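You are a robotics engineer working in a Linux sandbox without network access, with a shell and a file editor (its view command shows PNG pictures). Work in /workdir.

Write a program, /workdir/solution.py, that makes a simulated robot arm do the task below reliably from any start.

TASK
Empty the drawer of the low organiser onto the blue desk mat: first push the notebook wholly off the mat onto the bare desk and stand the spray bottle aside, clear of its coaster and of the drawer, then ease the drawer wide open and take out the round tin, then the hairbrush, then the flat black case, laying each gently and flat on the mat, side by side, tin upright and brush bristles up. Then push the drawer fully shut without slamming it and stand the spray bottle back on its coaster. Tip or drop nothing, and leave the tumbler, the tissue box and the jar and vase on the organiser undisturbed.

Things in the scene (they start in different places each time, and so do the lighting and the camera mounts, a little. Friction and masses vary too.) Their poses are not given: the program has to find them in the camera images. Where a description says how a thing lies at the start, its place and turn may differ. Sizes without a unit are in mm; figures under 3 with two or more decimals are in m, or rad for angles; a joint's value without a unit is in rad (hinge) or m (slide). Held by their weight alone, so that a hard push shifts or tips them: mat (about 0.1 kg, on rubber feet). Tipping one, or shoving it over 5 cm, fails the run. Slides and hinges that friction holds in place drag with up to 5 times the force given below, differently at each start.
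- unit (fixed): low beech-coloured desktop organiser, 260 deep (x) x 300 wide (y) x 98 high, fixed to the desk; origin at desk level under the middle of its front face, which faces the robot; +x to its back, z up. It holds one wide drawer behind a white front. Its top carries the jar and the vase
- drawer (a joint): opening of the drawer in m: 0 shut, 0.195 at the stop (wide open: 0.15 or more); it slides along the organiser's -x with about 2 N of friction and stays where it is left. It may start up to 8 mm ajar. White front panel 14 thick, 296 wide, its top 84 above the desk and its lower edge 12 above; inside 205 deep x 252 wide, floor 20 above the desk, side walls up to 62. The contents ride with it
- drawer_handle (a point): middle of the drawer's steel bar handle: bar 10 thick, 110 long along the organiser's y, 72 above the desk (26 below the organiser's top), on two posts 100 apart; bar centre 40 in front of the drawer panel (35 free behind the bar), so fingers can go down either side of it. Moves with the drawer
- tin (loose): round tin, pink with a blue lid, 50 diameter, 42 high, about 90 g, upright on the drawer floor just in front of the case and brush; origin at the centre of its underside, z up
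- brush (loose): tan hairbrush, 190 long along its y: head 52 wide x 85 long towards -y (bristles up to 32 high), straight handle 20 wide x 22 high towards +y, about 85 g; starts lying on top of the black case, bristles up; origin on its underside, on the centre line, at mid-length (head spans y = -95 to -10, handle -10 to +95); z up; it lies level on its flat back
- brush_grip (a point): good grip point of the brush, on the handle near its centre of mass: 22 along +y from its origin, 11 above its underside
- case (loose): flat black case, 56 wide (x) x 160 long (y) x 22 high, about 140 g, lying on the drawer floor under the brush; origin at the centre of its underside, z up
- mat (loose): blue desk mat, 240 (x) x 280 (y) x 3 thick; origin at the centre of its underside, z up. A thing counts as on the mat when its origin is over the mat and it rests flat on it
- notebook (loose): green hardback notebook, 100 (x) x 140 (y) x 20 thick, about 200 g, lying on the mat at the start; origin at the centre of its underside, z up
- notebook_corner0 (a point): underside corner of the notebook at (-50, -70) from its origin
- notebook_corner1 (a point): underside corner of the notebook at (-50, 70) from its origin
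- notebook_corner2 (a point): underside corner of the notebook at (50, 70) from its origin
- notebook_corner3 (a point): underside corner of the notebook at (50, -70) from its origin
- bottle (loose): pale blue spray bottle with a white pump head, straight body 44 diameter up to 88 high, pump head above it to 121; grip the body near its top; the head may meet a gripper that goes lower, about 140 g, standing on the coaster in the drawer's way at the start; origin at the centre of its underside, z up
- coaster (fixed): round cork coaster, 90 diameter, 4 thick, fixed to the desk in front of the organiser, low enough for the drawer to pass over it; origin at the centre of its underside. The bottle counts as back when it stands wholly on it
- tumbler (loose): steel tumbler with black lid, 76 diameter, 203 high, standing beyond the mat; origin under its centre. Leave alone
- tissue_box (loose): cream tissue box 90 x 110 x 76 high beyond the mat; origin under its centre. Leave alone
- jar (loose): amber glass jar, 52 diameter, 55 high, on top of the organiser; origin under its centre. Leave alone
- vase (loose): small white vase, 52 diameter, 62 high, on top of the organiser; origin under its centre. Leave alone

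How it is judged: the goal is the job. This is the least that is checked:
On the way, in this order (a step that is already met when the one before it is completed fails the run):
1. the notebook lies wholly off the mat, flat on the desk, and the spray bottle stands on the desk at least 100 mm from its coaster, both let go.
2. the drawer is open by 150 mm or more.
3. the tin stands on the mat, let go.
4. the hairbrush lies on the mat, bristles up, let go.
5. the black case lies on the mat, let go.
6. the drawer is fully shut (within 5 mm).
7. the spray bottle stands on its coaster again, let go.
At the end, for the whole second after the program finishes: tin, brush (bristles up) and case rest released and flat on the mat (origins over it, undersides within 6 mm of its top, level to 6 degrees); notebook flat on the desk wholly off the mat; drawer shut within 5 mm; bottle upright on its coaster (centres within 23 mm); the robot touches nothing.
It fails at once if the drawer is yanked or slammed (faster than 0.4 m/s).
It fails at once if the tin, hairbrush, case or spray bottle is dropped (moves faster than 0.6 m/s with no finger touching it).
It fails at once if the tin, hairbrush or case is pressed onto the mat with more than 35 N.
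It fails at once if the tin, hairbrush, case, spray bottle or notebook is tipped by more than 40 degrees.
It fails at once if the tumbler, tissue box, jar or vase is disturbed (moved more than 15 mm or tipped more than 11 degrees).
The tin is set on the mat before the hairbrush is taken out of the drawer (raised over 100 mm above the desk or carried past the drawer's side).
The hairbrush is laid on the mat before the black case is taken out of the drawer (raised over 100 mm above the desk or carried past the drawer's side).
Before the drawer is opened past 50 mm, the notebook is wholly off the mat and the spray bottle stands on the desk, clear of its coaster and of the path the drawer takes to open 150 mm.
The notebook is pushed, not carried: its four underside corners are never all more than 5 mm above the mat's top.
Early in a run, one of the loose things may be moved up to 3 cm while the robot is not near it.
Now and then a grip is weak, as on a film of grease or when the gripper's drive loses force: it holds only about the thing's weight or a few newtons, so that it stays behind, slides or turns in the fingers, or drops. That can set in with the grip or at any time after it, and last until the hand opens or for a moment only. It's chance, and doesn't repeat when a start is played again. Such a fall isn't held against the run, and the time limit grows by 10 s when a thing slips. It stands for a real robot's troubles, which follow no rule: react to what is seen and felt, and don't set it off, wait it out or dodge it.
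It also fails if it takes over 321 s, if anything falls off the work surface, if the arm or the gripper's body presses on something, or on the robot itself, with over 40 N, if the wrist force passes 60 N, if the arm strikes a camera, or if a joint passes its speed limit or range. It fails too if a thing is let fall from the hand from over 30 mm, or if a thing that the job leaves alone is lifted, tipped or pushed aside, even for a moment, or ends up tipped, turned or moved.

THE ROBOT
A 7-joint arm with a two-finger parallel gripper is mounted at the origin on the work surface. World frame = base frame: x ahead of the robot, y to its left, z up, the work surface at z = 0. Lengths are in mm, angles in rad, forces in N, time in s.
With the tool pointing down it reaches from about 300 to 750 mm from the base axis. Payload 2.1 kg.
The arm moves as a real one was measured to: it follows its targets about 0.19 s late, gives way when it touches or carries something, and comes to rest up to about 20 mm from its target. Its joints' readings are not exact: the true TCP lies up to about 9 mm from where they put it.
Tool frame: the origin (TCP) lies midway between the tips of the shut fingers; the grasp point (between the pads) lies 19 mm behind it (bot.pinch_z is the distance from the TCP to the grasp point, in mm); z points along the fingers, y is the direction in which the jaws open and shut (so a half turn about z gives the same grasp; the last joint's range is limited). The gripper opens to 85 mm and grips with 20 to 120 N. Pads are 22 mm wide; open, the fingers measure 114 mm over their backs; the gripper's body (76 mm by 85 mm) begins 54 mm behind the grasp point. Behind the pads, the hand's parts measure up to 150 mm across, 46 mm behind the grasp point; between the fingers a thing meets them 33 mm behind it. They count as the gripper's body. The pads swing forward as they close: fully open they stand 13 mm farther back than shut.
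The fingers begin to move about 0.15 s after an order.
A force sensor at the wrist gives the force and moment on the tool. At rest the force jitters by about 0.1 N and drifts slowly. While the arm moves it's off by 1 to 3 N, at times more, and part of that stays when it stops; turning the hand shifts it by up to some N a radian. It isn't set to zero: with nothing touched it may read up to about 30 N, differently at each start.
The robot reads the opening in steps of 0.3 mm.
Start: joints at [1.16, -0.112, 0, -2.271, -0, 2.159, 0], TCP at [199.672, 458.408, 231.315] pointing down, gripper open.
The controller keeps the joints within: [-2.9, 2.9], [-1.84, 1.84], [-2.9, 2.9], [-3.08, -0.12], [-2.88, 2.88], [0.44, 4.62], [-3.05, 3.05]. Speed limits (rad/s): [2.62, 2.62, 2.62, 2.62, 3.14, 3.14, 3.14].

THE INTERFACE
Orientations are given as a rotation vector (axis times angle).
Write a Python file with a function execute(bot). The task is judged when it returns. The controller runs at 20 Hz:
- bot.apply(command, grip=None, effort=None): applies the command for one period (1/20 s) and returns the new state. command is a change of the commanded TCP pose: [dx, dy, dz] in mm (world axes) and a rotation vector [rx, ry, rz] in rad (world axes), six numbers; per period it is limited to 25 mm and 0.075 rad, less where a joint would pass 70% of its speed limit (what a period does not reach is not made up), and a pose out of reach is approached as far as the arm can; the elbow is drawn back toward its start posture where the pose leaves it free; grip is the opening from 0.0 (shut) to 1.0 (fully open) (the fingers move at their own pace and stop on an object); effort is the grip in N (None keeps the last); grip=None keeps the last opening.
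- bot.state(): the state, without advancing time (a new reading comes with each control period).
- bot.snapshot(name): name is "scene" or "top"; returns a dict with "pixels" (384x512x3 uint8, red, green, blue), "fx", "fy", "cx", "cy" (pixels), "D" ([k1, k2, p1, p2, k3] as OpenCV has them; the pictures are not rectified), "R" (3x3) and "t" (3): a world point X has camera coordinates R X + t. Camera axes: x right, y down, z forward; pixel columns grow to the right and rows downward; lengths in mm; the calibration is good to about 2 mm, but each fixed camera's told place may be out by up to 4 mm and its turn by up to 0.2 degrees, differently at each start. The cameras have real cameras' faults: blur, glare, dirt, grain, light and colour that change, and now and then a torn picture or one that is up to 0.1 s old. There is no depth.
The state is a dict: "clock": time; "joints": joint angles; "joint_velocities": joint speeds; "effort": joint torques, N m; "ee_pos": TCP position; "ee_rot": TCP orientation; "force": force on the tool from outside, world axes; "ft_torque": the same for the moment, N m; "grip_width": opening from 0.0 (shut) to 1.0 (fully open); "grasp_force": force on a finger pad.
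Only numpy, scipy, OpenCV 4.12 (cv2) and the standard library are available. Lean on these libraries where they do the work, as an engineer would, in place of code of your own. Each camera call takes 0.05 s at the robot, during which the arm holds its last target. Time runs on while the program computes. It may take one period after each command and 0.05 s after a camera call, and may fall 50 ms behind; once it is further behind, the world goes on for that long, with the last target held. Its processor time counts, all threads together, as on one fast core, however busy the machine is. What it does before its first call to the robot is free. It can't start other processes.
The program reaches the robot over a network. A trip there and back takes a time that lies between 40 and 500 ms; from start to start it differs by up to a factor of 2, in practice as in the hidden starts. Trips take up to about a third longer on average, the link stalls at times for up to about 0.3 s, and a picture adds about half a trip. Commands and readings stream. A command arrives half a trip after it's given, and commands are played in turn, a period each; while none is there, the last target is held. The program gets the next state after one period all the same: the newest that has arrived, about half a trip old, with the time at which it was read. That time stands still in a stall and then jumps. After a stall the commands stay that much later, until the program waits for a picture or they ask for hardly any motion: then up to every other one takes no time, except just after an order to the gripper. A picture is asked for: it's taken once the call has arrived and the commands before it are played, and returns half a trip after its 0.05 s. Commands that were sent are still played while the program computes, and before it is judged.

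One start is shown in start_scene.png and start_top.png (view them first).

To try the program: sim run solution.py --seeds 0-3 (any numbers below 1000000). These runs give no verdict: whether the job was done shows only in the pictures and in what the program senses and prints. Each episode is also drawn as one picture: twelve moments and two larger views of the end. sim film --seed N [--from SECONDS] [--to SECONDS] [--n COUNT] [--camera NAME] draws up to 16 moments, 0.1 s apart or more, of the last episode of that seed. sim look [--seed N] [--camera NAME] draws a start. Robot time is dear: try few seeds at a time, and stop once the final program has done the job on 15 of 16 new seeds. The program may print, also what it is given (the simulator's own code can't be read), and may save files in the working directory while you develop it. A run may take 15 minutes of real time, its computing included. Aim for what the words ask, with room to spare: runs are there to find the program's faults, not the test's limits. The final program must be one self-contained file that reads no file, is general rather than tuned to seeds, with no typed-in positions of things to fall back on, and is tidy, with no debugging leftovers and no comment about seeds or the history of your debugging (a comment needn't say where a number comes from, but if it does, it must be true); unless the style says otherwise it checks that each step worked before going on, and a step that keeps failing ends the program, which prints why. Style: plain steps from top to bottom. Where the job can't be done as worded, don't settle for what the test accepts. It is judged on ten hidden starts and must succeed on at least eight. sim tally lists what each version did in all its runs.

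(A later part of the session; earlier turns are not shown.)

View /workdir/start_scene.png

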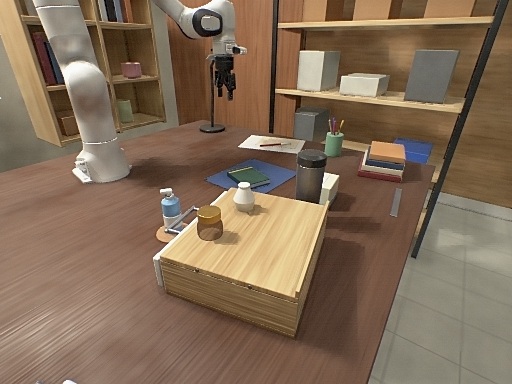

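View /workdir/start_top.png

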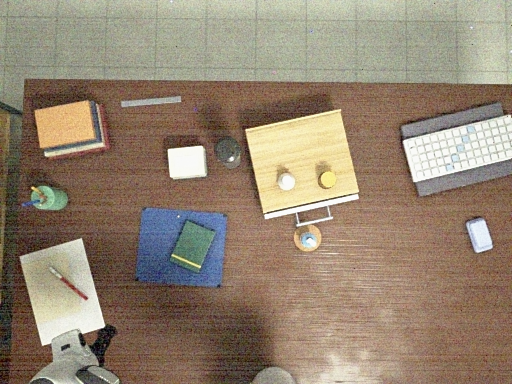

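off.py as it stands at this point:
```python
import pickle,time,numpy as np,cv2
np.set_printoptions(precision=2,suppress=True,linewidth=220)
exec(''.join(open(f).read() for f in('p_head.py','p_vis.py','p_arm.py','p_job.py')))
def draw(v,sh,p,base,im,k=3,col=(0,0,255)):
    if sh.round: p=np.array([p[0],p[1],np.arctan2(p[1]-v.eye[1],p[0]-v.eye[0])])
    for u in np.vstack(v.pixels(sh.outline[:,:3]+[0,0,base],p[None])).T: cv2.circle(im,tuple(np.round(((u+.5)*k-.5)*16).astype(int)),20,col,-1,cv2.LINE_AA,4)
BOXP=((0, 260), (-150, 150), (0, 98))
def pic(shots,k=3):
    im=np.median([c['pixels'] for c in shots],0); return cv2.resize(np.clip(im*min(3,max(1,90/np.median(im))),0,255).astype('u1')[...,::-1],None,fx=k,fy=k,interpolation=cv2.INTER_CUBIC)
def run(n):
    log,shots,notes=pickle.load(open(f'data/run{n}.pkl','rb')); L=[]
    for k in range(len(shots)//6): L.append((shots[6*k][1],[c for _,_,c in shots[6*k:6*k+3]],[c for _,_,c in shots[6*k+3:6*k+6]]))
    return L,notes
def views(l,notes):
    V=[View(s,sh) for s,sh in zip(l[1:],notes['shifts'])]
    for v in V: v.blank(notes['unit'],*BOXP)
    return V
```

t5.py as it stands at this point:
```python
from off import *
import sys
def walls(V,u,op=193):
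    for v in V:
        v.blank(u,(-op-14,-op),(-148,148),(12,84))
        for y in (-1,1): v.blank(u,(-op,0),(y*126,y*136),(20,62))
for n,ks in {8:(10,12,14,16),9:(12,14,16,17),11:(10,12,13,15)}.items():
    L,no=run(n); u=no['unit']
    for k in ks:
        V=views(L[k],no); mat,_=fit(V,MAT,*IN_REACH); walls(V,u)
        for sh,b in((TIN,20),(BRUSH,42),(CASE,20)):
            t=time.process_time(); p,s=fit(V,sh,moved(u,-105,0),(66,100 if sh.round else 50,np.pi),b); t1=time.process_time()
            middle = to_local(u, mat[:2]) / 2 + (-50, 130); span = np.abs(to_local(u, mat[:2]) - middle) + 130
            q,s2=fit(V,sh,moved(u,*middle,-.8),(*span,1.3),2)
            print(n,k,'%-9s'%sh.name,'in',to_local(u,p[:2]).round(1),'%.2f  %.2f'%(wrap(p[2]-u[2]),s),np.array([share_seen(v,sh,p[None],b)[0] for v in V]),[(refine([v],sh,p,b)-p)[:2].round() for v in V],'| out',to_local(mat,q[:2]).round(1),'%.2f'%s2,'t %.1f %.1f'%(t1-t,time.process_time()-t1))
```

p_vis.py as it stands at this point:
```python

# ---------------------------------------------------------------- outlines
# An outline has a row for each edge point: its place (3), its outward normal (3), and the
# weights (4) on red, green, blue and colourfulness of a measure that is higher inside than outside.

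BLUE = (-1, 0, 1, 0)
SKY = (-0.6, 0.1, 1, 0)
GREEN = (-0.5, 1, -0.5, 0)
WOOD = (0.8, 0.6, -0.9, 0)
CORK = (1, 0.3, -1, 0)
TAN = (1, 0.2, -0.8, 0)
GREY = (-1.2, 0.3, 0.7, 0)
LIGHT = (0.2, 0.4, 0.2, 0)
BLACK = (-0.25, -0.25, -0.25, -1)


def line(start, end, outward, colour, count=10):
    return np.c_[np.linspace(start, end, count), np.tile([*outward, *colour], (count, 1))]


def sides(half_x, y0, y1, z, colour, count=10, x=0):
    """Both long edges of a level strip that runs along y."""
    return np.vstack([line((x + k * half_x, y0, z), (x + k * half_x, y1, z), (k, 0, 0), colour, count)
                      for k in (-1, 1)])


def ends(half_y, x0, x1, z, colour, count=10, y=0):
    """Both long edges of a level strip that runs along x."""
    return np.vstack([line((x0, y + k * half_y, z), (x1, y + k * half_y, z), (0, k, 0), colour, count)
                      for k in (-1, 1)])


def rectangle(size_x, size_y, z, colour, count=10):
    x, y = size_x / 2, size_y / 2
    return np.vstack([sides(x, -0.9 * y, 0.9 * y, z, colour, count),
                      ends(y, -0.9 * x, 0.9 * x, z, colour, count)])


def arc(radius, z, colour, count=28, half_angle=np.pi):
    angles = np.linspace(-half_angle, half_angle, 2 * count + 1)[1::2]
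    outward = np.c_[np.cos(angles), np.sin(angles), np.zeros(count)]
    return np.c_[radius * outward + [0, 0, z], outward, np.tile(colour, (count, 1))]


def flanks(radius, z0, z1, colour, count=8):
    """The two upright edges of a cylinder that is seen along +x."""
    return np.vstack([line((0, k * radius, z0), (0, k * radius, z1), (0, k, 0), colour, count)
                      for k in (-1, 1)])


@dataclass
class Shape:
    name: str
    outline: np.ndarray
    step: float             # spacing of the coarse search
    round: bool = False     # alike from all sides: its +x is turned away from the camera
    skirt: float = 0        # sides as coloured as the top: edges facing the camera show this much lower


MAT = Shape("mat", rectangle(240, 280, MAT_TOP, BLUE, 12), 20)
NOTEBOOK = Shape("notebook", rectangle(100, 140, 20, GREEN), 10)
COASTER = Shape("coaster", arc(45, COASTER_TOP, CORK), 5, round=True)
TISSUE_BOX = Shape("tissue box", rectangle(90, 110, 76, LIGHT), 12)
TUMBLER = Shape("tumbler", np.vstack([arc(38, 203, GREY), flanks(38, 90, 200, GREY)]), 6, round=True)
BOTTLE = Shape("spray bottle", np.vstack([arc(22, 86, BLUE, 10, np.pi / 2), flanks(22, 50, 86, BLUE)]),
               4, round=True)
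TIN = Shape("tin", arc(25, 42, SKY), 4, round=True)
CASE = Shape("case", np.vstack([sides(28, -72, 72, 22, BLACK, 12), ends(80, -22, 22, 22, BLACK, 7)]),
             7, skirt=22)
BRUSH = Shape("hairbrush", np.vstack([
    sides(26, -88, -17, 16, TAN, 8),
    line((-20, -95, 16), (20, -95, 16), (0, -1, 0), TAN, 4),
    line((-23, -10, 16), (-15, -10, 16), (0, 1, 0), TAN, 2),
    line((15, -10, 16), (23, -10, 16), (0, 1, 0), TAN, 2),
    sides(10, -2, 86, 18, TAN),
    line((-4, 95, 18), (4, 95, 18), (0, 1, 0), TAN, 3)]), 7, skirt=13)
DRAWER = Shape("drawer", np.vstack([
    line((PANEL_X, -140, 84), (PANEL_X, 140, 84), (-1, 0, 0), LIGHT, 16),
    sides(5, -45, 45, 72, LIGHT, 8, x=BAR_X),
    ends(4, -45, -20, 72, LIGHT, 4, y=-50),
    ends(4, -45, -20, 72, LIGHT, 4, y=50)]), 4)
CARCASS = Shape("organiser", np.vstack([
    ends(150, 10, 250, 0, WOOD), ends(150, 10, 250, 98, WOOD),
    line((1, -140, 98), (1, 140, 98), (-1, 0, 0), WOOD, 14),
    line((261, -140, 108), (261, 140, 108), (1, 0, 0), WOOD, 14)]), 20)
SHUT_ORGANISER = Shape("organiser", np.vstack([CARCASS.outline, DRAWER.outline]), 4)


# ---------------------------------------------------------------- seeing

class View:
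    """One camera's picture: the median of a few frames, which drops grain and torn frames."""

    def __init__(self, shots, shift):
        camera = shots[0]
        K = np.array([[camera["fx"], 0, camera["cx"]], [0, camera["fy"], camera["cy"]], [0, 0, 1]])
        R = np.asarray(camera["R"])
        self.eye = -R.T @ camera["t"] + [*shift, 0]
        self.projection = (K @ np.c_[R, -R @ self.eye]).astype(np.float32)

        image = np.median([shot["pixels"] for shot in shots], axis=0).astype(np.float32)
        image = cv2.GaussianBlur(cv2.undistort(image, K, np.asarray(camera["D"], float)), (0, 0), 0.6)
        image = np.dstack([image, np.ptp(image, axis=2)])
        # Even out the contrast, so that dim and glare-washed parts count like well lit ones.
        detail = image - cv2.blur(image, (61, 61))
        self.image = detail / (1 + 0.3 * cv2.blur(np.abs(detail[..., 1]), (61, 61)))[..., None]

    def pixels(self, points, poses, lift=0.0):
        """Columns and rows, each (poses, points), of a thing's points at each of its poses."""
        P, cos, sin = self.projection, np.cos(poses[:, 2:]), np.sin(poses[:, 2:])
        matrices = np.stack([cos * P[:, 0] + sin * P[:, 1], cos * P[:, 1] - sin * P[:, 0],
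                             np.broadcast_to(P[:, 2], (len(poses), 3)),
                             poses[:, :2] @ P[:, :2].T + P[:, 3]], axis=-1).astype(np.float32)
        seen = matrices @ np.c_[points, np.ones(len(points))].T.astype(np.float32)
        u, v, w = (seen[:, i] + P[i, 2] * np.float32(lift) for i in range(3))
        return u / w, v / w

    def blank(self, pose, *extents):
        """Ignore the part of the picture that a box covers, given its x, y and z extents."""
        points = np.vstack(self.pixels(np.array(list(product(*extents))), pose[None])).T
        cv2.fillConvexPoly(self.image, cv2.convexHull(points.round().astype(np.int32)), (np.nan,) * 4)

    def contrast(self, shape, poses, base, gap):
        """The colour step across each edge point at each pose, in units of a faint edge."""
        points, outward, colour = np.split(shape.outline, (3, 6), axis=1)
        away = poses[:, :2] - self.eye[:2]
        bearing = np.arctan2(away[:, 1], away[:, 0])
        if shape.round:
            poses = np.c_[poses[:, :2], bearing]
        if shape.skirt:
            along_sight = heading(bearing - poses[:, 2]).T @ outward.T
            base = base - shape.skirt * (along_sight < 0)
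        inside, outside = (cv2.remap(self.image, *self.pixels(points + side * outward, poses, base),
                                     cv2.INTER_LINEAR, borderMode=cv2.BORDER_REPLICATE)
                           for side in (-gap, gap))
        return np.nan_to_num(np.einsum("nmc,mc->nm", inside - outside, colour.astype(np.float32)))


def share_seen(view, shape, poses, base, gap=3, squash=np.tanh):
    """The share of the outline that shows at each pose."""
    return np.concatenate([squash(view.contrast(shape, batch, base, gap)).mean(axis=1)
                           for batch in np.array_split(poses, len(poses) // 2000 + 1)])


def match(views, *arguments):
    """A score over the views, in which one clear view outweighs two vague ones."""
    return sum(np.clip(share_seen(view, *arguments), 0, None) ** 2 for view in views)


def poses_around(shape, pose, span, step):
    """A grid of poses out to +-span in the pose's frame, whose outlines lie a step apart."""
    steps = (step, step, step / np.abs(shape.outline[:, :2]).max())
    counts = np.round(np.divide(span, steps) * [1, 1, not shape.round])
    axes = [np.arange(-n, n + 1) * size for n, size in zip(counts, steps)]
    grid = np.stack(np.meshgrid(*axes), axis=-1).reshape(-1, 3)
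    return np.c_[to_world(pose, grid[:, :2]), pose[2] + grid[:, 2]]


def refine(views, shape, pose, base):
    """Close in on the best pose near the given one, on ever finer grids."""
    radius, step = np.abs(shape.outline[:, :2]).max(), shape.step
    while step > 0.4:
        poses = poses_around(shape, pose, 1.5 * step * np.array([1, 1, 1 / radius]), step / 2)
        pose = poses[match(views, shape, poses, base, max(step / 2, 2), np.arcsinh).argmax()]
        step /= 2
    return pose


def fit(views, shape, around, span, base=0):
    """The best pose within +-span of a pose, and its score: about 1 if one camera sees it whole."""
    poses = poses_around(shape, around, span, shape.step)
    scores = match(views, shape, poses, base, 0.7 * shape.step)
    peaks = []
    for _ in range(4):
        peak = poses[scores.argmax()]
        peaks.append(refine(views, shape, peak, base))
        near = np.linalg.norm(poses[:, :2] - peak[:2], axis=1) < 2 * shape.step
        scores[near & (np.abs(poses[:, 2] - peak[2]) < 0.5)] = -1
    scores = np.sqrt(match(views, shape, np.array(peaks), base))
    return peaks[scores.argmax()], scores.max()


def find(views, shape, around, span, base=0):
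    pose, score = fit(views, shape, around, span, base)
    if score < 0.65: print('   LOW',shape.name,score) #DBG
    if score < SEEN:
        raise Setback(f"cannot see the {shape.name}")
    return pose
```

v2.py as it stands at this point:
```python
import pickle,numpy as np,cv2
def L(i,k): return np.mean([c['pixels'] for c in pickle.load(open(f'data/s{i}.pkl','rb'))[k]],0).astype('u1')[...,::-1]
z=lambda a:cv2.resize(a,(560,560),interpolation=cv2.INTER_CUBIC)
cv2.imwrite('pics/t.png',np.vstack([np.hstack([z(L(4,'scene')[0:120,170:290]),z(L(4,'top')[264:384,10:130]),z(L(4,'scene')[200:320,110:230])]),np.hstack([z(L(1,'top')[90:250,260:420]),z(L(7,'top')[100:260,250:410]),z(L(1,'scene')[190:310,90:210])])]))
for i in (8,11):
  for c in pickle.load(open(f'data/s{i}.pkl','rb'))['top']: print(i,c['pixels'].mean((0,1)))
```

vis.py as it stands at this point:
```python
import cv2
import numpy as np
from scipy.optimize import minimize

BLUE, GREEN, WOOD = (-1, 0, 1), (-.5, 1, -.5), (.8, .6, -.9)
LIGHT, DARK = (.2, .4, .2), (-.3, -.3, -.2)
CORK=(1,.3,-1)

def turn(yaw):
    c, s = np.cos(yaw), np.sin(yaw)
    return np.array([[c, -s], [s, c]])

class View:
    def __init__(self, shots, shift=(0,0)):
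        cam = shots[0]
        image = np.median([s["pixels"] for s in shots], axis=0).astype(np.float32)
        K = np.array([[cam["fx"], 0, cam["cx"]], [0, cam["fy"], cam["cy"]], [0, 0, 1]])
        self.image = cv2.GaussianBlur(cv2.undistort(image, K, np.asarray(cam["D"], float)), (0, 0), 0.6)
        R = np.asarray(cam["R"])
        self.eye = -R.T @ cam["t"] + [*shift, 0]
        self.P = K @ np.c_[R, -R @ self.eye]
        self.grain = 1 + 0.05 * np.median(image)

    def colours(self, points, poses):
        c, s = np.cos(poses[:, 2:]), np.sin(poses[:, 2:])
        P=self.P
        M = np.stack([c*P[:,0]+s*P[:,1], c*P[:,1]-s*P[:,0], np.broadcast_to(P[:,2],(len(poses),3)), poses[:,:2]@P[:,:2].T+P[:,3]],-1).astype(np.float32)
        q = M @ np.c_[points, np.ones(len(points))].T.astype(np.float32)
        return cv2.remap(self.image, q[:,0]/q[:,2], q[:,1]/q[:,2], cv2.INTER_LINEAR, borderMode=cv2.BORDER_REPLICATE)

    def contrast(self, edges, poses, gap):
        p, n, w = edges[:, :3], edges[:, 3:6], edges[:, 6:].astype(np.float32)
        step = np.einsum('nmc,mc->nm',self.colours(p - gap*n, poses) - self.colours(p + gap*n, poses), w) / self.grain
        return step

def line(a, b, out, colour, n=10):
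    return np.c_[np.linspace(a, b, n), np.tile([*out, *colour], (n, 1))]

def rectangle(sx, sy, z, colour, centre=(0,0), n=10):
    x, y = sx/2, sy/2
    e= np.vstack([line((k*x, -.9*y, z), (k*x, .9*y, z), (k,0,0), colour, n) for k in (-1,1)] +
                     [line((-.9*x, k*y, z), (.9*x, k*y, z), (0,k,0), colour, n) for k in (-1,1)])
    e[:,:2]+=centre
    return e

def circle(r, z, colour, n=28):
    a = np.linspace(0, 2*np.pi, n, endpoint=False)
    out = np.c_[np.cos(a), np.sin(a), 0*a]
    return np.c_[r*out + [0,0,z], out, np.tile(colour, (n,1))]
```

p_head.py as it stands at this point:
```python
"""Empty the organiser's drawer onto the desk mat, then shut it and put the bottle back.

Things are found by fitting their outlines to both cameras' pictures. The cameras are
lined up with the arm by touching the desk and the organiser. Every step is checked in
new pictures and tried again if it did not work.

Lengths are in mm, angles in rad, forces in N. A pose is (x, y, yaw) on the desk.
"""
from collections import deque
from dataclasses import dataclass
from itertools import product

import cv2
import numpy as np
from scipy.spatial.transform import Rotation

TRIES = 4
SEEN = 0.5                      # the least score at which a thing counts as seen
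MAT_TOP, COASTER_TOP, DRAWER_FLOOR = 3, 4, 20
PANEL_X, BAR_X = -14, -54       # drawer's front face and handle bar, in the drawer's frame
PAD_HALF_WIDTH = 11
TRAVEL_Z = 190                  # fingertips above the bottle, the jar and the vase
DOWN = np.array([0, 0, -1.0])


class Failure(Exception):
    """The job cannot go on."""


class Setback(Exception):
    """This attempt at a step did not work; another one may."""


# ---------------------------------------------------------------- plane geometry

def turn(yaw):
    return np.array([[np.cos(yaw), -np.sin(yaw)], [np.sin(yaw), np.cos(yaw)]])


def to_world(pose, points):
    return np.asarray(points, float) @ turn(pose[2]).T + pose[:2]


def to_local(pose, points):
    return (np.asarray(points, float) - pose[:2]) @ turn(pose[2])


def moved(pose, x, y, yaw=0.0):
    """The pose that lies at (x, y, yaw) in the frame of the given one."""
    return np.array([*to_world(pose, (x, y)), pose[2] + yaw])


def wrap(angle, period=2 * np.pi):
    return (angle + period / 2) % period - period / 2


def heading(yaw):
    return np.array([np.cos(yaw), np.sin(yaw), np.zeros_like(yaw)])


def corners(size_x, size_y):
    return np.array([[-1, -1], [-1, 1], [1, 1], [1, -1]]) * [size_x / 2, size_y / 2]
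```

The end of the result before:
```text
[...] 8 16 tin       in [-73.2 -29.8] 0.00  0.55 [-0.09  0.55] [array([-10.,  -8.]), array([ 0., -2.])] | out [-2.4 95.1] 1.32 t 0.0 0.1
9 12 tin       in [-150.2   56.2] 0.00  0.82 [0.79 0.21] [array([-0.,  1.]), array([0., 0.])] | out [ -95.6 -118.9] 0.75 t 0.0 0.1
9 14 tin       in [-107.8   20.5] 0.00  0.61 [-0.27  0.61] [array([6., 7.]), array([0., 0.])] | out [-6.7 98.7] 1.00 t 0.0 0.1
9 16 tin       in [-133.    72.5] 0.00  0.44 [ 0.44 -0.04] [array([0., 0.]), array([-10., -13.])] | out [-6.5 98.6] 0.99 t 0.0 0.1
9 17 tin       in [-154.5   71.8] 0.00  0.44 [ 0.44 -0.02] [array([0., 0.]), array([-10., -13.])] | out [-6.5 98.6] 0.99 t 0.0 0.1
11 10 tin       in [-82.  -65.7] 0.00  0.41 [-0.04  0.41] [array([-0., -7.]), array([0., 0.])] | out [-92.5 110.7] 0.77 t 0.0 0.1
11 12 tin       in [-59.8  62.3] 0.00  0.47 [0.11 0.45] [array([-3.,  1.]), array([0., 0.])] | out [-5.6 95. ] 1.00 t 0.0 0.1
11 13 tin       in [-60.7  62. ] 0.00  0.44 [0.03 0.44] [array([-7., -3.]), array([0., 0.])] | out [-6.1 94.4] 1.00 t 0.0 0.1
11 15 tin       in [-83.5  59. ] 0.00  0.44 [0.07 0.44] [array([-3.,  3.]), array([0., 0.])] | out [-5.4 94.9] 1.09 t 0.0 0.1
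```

```bash
cd /workdir; python3 - <<'E'
s=open('/workdir/p_vis.py').read()
s=s.replace("match(views, shape, np.array(peaks), base))","match(views, shape, np.array(peaks), base, min(shape.step, 8)))").replace("base, gap=3, squash","base, gap, squash")
open('/workdir/p_vis.py','w').write(s)
E
cat > t5.py <<'E'
from off import *
import sys
def walls(V,u,op=193):
    for v in V:
        v.blank(u,(-op-14,-op),(-148,148),(84,84))
        for y in (-1,1): v.blank(u,(-op,0),(y*126,y*136),(62,62))
rows=[]
for n,ks in {8:(14,15,16),9:(16,17),11:(15,16,17)}.items():
    L,no=run(n); u=no['unit']
    for k in ks:
      for w in (0,1):
        V=views(L[k],no)
        if w: walls(V,u)
        sh,b=CASE,20
        p,s=fit(V,sh,moved(u,-105,0),(55,50,np.pi/2),b)
        print(n,k,w,'in',to_local(u,p[:2]).round(1),'%.2f  %.2f'%(wrap(p[2]-u[2]),s),np.array([share_seen(v,sh,p[None],b,7)[0] for v in V]),[(refine([v],sh,p,b)-p)[:2].round() for v in V])
      if k==ks[0]:
        r=[]
        for v,sho in zip(V,L[k][1:]):
            im=pic(sho,6); draw(v,sh,p,b,im,6); c=np.array(v.pixels(np.array([[0,0,30.]]),p[None])).ravel()*6; r.append(cv2.getRectSubPix(im,(600,450),tuple(map(float,c))))
            g=cv2.resize(np.nan_to_num(v.image@np.float32(BLACK)),None,fx=6,fy=6); r.append(cv2.cvtColor(cv2.getRectSubPix(np.clip(128+15*g,0,255).astype('u1'),(400,450),tuple(map(float,c))),8))
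        rows.append(np.hstack(r))
cv2.imwrite('pics/t.png',np.vstack(rows))
E
OMP_NUM_THREADS=1 python3 t5.py
```

View /workdir/pics/t.png

```text
8 14 0 in [-80.1  -2.8] -0.09  0.92 [0.81 0.43] [array([-0., -0.]), array([-1., -6.])]
8 14 1 in [-80.1  -2.8] -0.09  0.92 [0.81 0.43] [array([-0., -0.]), array([-1., -6.])]
8 15 0 in [-79.8  -2.7] -0.08  0.91 [0.81 0.41] [array([-0., -1.]), array([-0., -6.])]
8 15 1 in [-80.1  -2.5] -0.10  0.95 [0.85 0.42] [array([ 0., -1.]), array([-0., -6.])]
8 16 0 in [-176.6   34.8] -0.41  0.63 [0.17 0.61] [array([-0., 10.]), array([ 0., -0.])]
8 16 1 in [-176.2   34.8] -0.39  0.63 [0.14 0.61] [array([-5.,  4.]), array([0., 0.])]
9 16 0 in [-83.8  39.4] -0.08  0.90 [0.85 0.3 ] [array([-0., -0.]), array([ 3., -1.])]
9 16 1 in [-86.   15.7] -0.09  0.85 [0.8 0.3] [array([  0., -12.]), array([ 2., -9.])]
9 17 0 in [-112.2  -35.6] 1.56  0.53 [0.25 0.47] [array([-0.,  1.]), array([8., 0.])]
9 17 1 in [-166.1   48.4] -0.60  0.51 [-0.07  0.51] [array([-13.,   3.]), array([0., 0.])]
11 15 0 in [-87.5 -23.7] 0.08  0.68 [0.26 0.63] [array([-4.,  3.]), array([0., 0.])]
11 15 1 in [-87.8 -22.9] 0.08  0.58 [0.28 0.5 ] [array([-4.,  2.]), array([0., 0.])]
11 16 0 in [-87.3 -23.7] 0.08  0.63 [-0.09  0.63] [array([-20.,   1.]), array([-0., -0.])]
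11 16 1 in [-87.5 -23.5] 0.08  0.50 [-0.09  0.5 ] [array([-20.,   0.]), array([0., 0.])]
11 17 0 in [-87.5 -23.8] 0.08  0.65 [0.15 0.63] [array([-6.,  4.]), array([0., 0.])]
11 17 1 in [-87.5 -22.9] 0.08  0.53 [0.16 0.5 ] [array([-5.,  3.]), array([0., 0.])]
```

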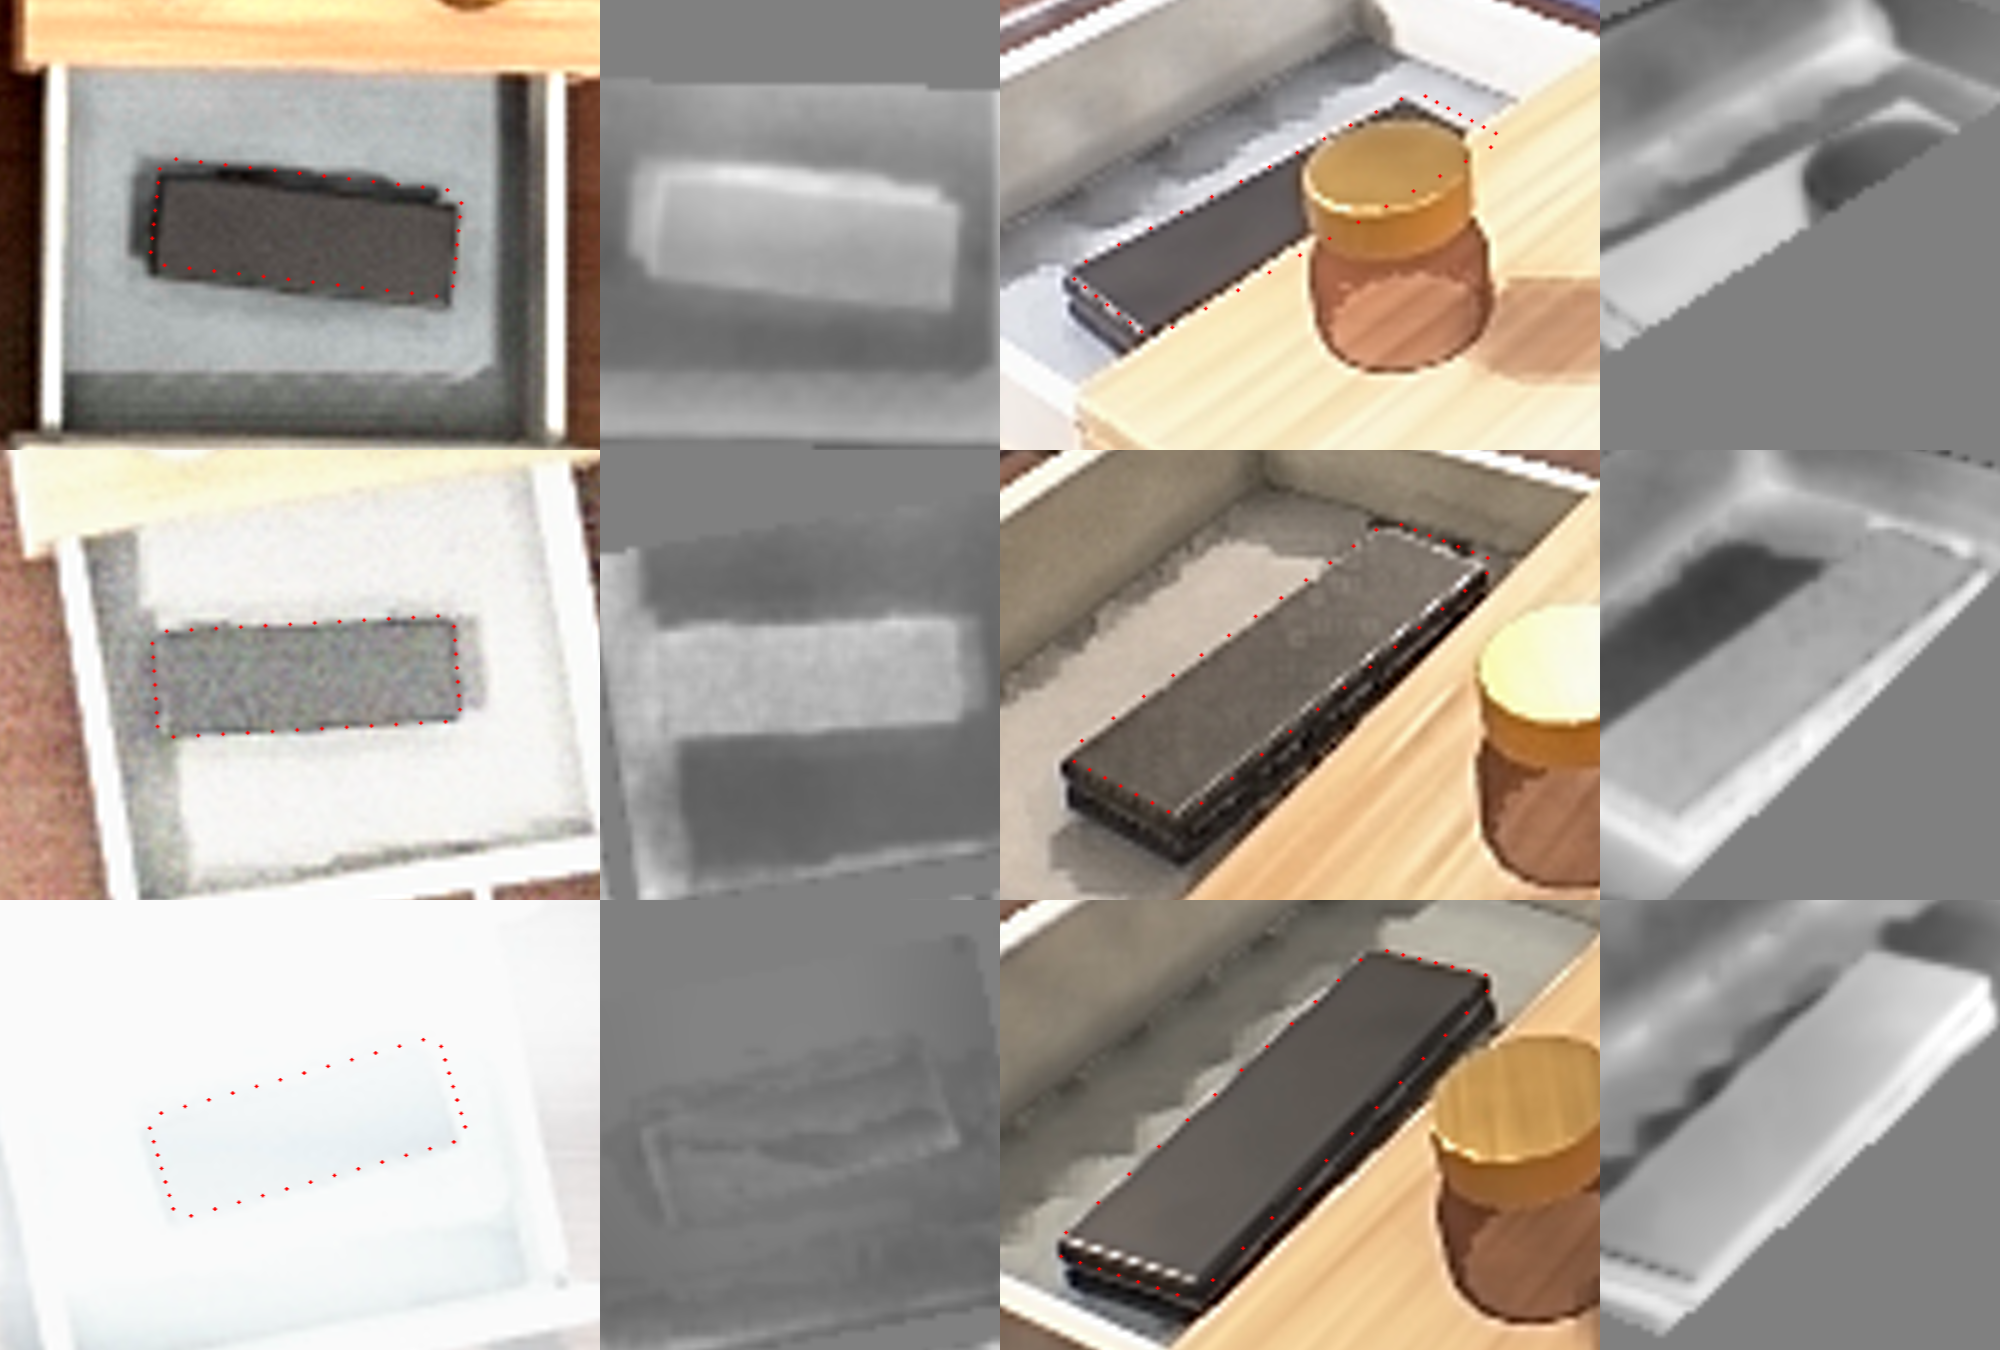

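```bash
cd /workdir; python3 - <<'E'
s=open('/workdir/p_vis.py').read()
s=s.replace("show this much lower\n","show this much lower\n    plain: bool = False     # known by being of one even colour, whatever lies round it\n")
s=s.replace("             7, skirt=22)\n","             7, skirt=22)\nCASE_TOP = Shape(\"case\", CASE.outline, 4, plain=True)\n")
s=s.replace('''        return np.nan_to_num(np.einsum(''','''        if shape.plain:
            own = np.nan_to_num(inside).sum(axis=1) / np.isfinite(inside).sum(axis=1).clip(1)
            outside, inside = (np.linalg.norm(part - own[:, None], axis=2) for part in (outside, inside))
            return np.nan_to_num(outside - inside) / 2
        return np.nan_to_num(np.einsum(''')
s=s.replace('''    def contrast(self''','''    def since(self, earlier):
        """A view of only what has changed since an earlier one."""
        change = copy(self)
        change.image = self.image - earlier.image
        return change

    def contrast(self''')
open('/workdir/p_vis.py','w').write(s)
s=open('/workdir/p_head.py').read()
s=s.replace("from dataclasses","from copy import copy\nfrom dataclasses")
open('/workdir/p_head.py','w').write(s)
E
cat > t6.py <<'E'
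from off import *
rows=[]
for n,ks in {8:(14,15),9:(16,),11:(15,16,17)}.items():
    L,no=run(n); u=no['unit']
    for k in ks:
      V=views(L[k],no); sh,b=CASE_TOP,20
      p0,s=fit(V,CASE,moved(u,-95,0),(50,40,.45),b)
      p,s2=fit(V,CASE_TOP,p0,(12,36,.1),b)
      print(n,k,to_local(u,p0[:2]).round(1),to_local(u,p[:2]).round(1),'%.2f  %.2f %.2f'%(wrap(p[2]-u[2]),s,s2),np.array([share_seen(v,sh,p[None],b,4)[0] for v in V]),[(refine([v],sh,p,b)-p)[:2].round() for v in V])
      if k==ks[0]:
        r=[]
        for v,sho in zip(V,L[k][1:]):
            im=pic(sho,6); draw(v,sh,p,b,im,6); c=np.array(v.pixels(np.array([[0,0,30.]]),p[None])).ravel()*6; r.append(cv2.getRectSubPix(im,(500,330),tuple(map(float,c))))
        rows.append(np.hstack(r))
cv2.imwrite('pics/t.png',np.vstack(rows))
for n,prs in {8:((TIN,10,11),(TIN,9,10),(BRUSH,12,13),(BRUSH,11,12),(CASE,14,16),(CASE,14,15)),9:((TIN,12,13),(TIN,11,12),(BRUSH,14,15),(BRUSH,13,14),(CASE,16,17),(CASE,15,16)),11:((TIN,10,11),(TIN,9,10),(BRUSH,12,14),(BRUSH,12,13),(CASE,15,17))}.items():
    L,no=run(n); u=no['unit']
    for sh,a,b in prs:
        V=views(L[b],no); mat,_=fit(V,MAT,*IN_REACH); D=[v.since(w) for v,w in zip(V,views(L[a],no))]
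        for v in D: v.blank(u,(-209,0),(-136,136),(12,62))
        middle = to_local(u, mat[:2]) / 2 + (-50, 130); span = np.abs(to_local(u, mat[:2]) - middle) + 130
        q,s2=fit(D,sh,moved(u,*middle,-.8),(*span,1.3),2); print(n,sh.name,a,b,to_local(mat,q[:2]).round(1),'%.2f'%s2, to_local(mat,fit(V,CASE_TOP,q,(12,36,.1),3)[0][:2]) if sh is CASE and s2>.6 else '')
E
OMP_NUM_THREADS=1 python3 t6.py
```

View /workdir/pics/t.png

```text
8 14 [-79.9  -2.8] [-89.1  -4.2] -0.08  0.91 0.79 [ 0.79 -0.  ] [array([-0.,  0.]), array([ 8., -4.])]
8 15 [-79.9  -2.7] [-89.1  -4.4] -0.08  0.92 0.80 [0.8  0.01] [array([0., 0.]), array([ 8., -4.])]
9 16 [-83.7  38.8] [-86.1  14.4] -0.09  0.90 1.12 [0.75 0.83] [array([0., 1.]), array([-0., -0.])]
11 15 [-87.5 -23.6] [-90.5 -21.1] 0.09  0.68 0.88 [0.46 0.75] [array([-1.,  5.]), array([-0., -0.])]
11 16 [-87.6 -23.6] [-90.8 -20.9] 0.09  0.63 0.83 [0.35 0.75] [array([-2.,  2.]), array([ 0., -0.])]
11 17 [-87.5 -23.7] [-90.9 -21. ] 0.09  0.65 0.93 [0.48 0.79] [array([-2.,  5.]), array([0., 0.])]
8 tin 10 11 [-1.1 91.2] 1.40 
8 tin 9 10 [141.8  -1.4] 0.43 
8 hairbrush 12 13 [ 0.1 11. ] 1.38 
8 hairbrush 11 12 [105.  -66.9] 0.29 
8 case 14 16 [  6.9 -81.6] 1.41 [  4.11 -85.06]
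8 case 14 15 [-84.7 -52.6] 0.45 
9 tin 12 13 [-6. 98.] 1.00 
9 tin 11 12 [-73.5 119.7] 0.58 
9 hairbrush 14 15 [-0.7 12.3] 1.39 
9 hairbrush 13 14 [-157.6  -72.9] 0.45 
9 case 16 17 [ 11.5 -87.5] 1.00 [  6.84 -81.47]
9 case 15 16 [-160.3 -131.3] 0.43 
11 tin 10 11 [-4.5 93.5] 1.00 
11 tin 9 10 [ -48.9 -115.8] 0.67 
11 hairbrush 12 14 [ 7.7 14.4] 1.40 
11 hairbrush 12 13 [ -1.3 -42.9] 0.87 
11 case 15 17 [-31.1 118.2] 0.45
```

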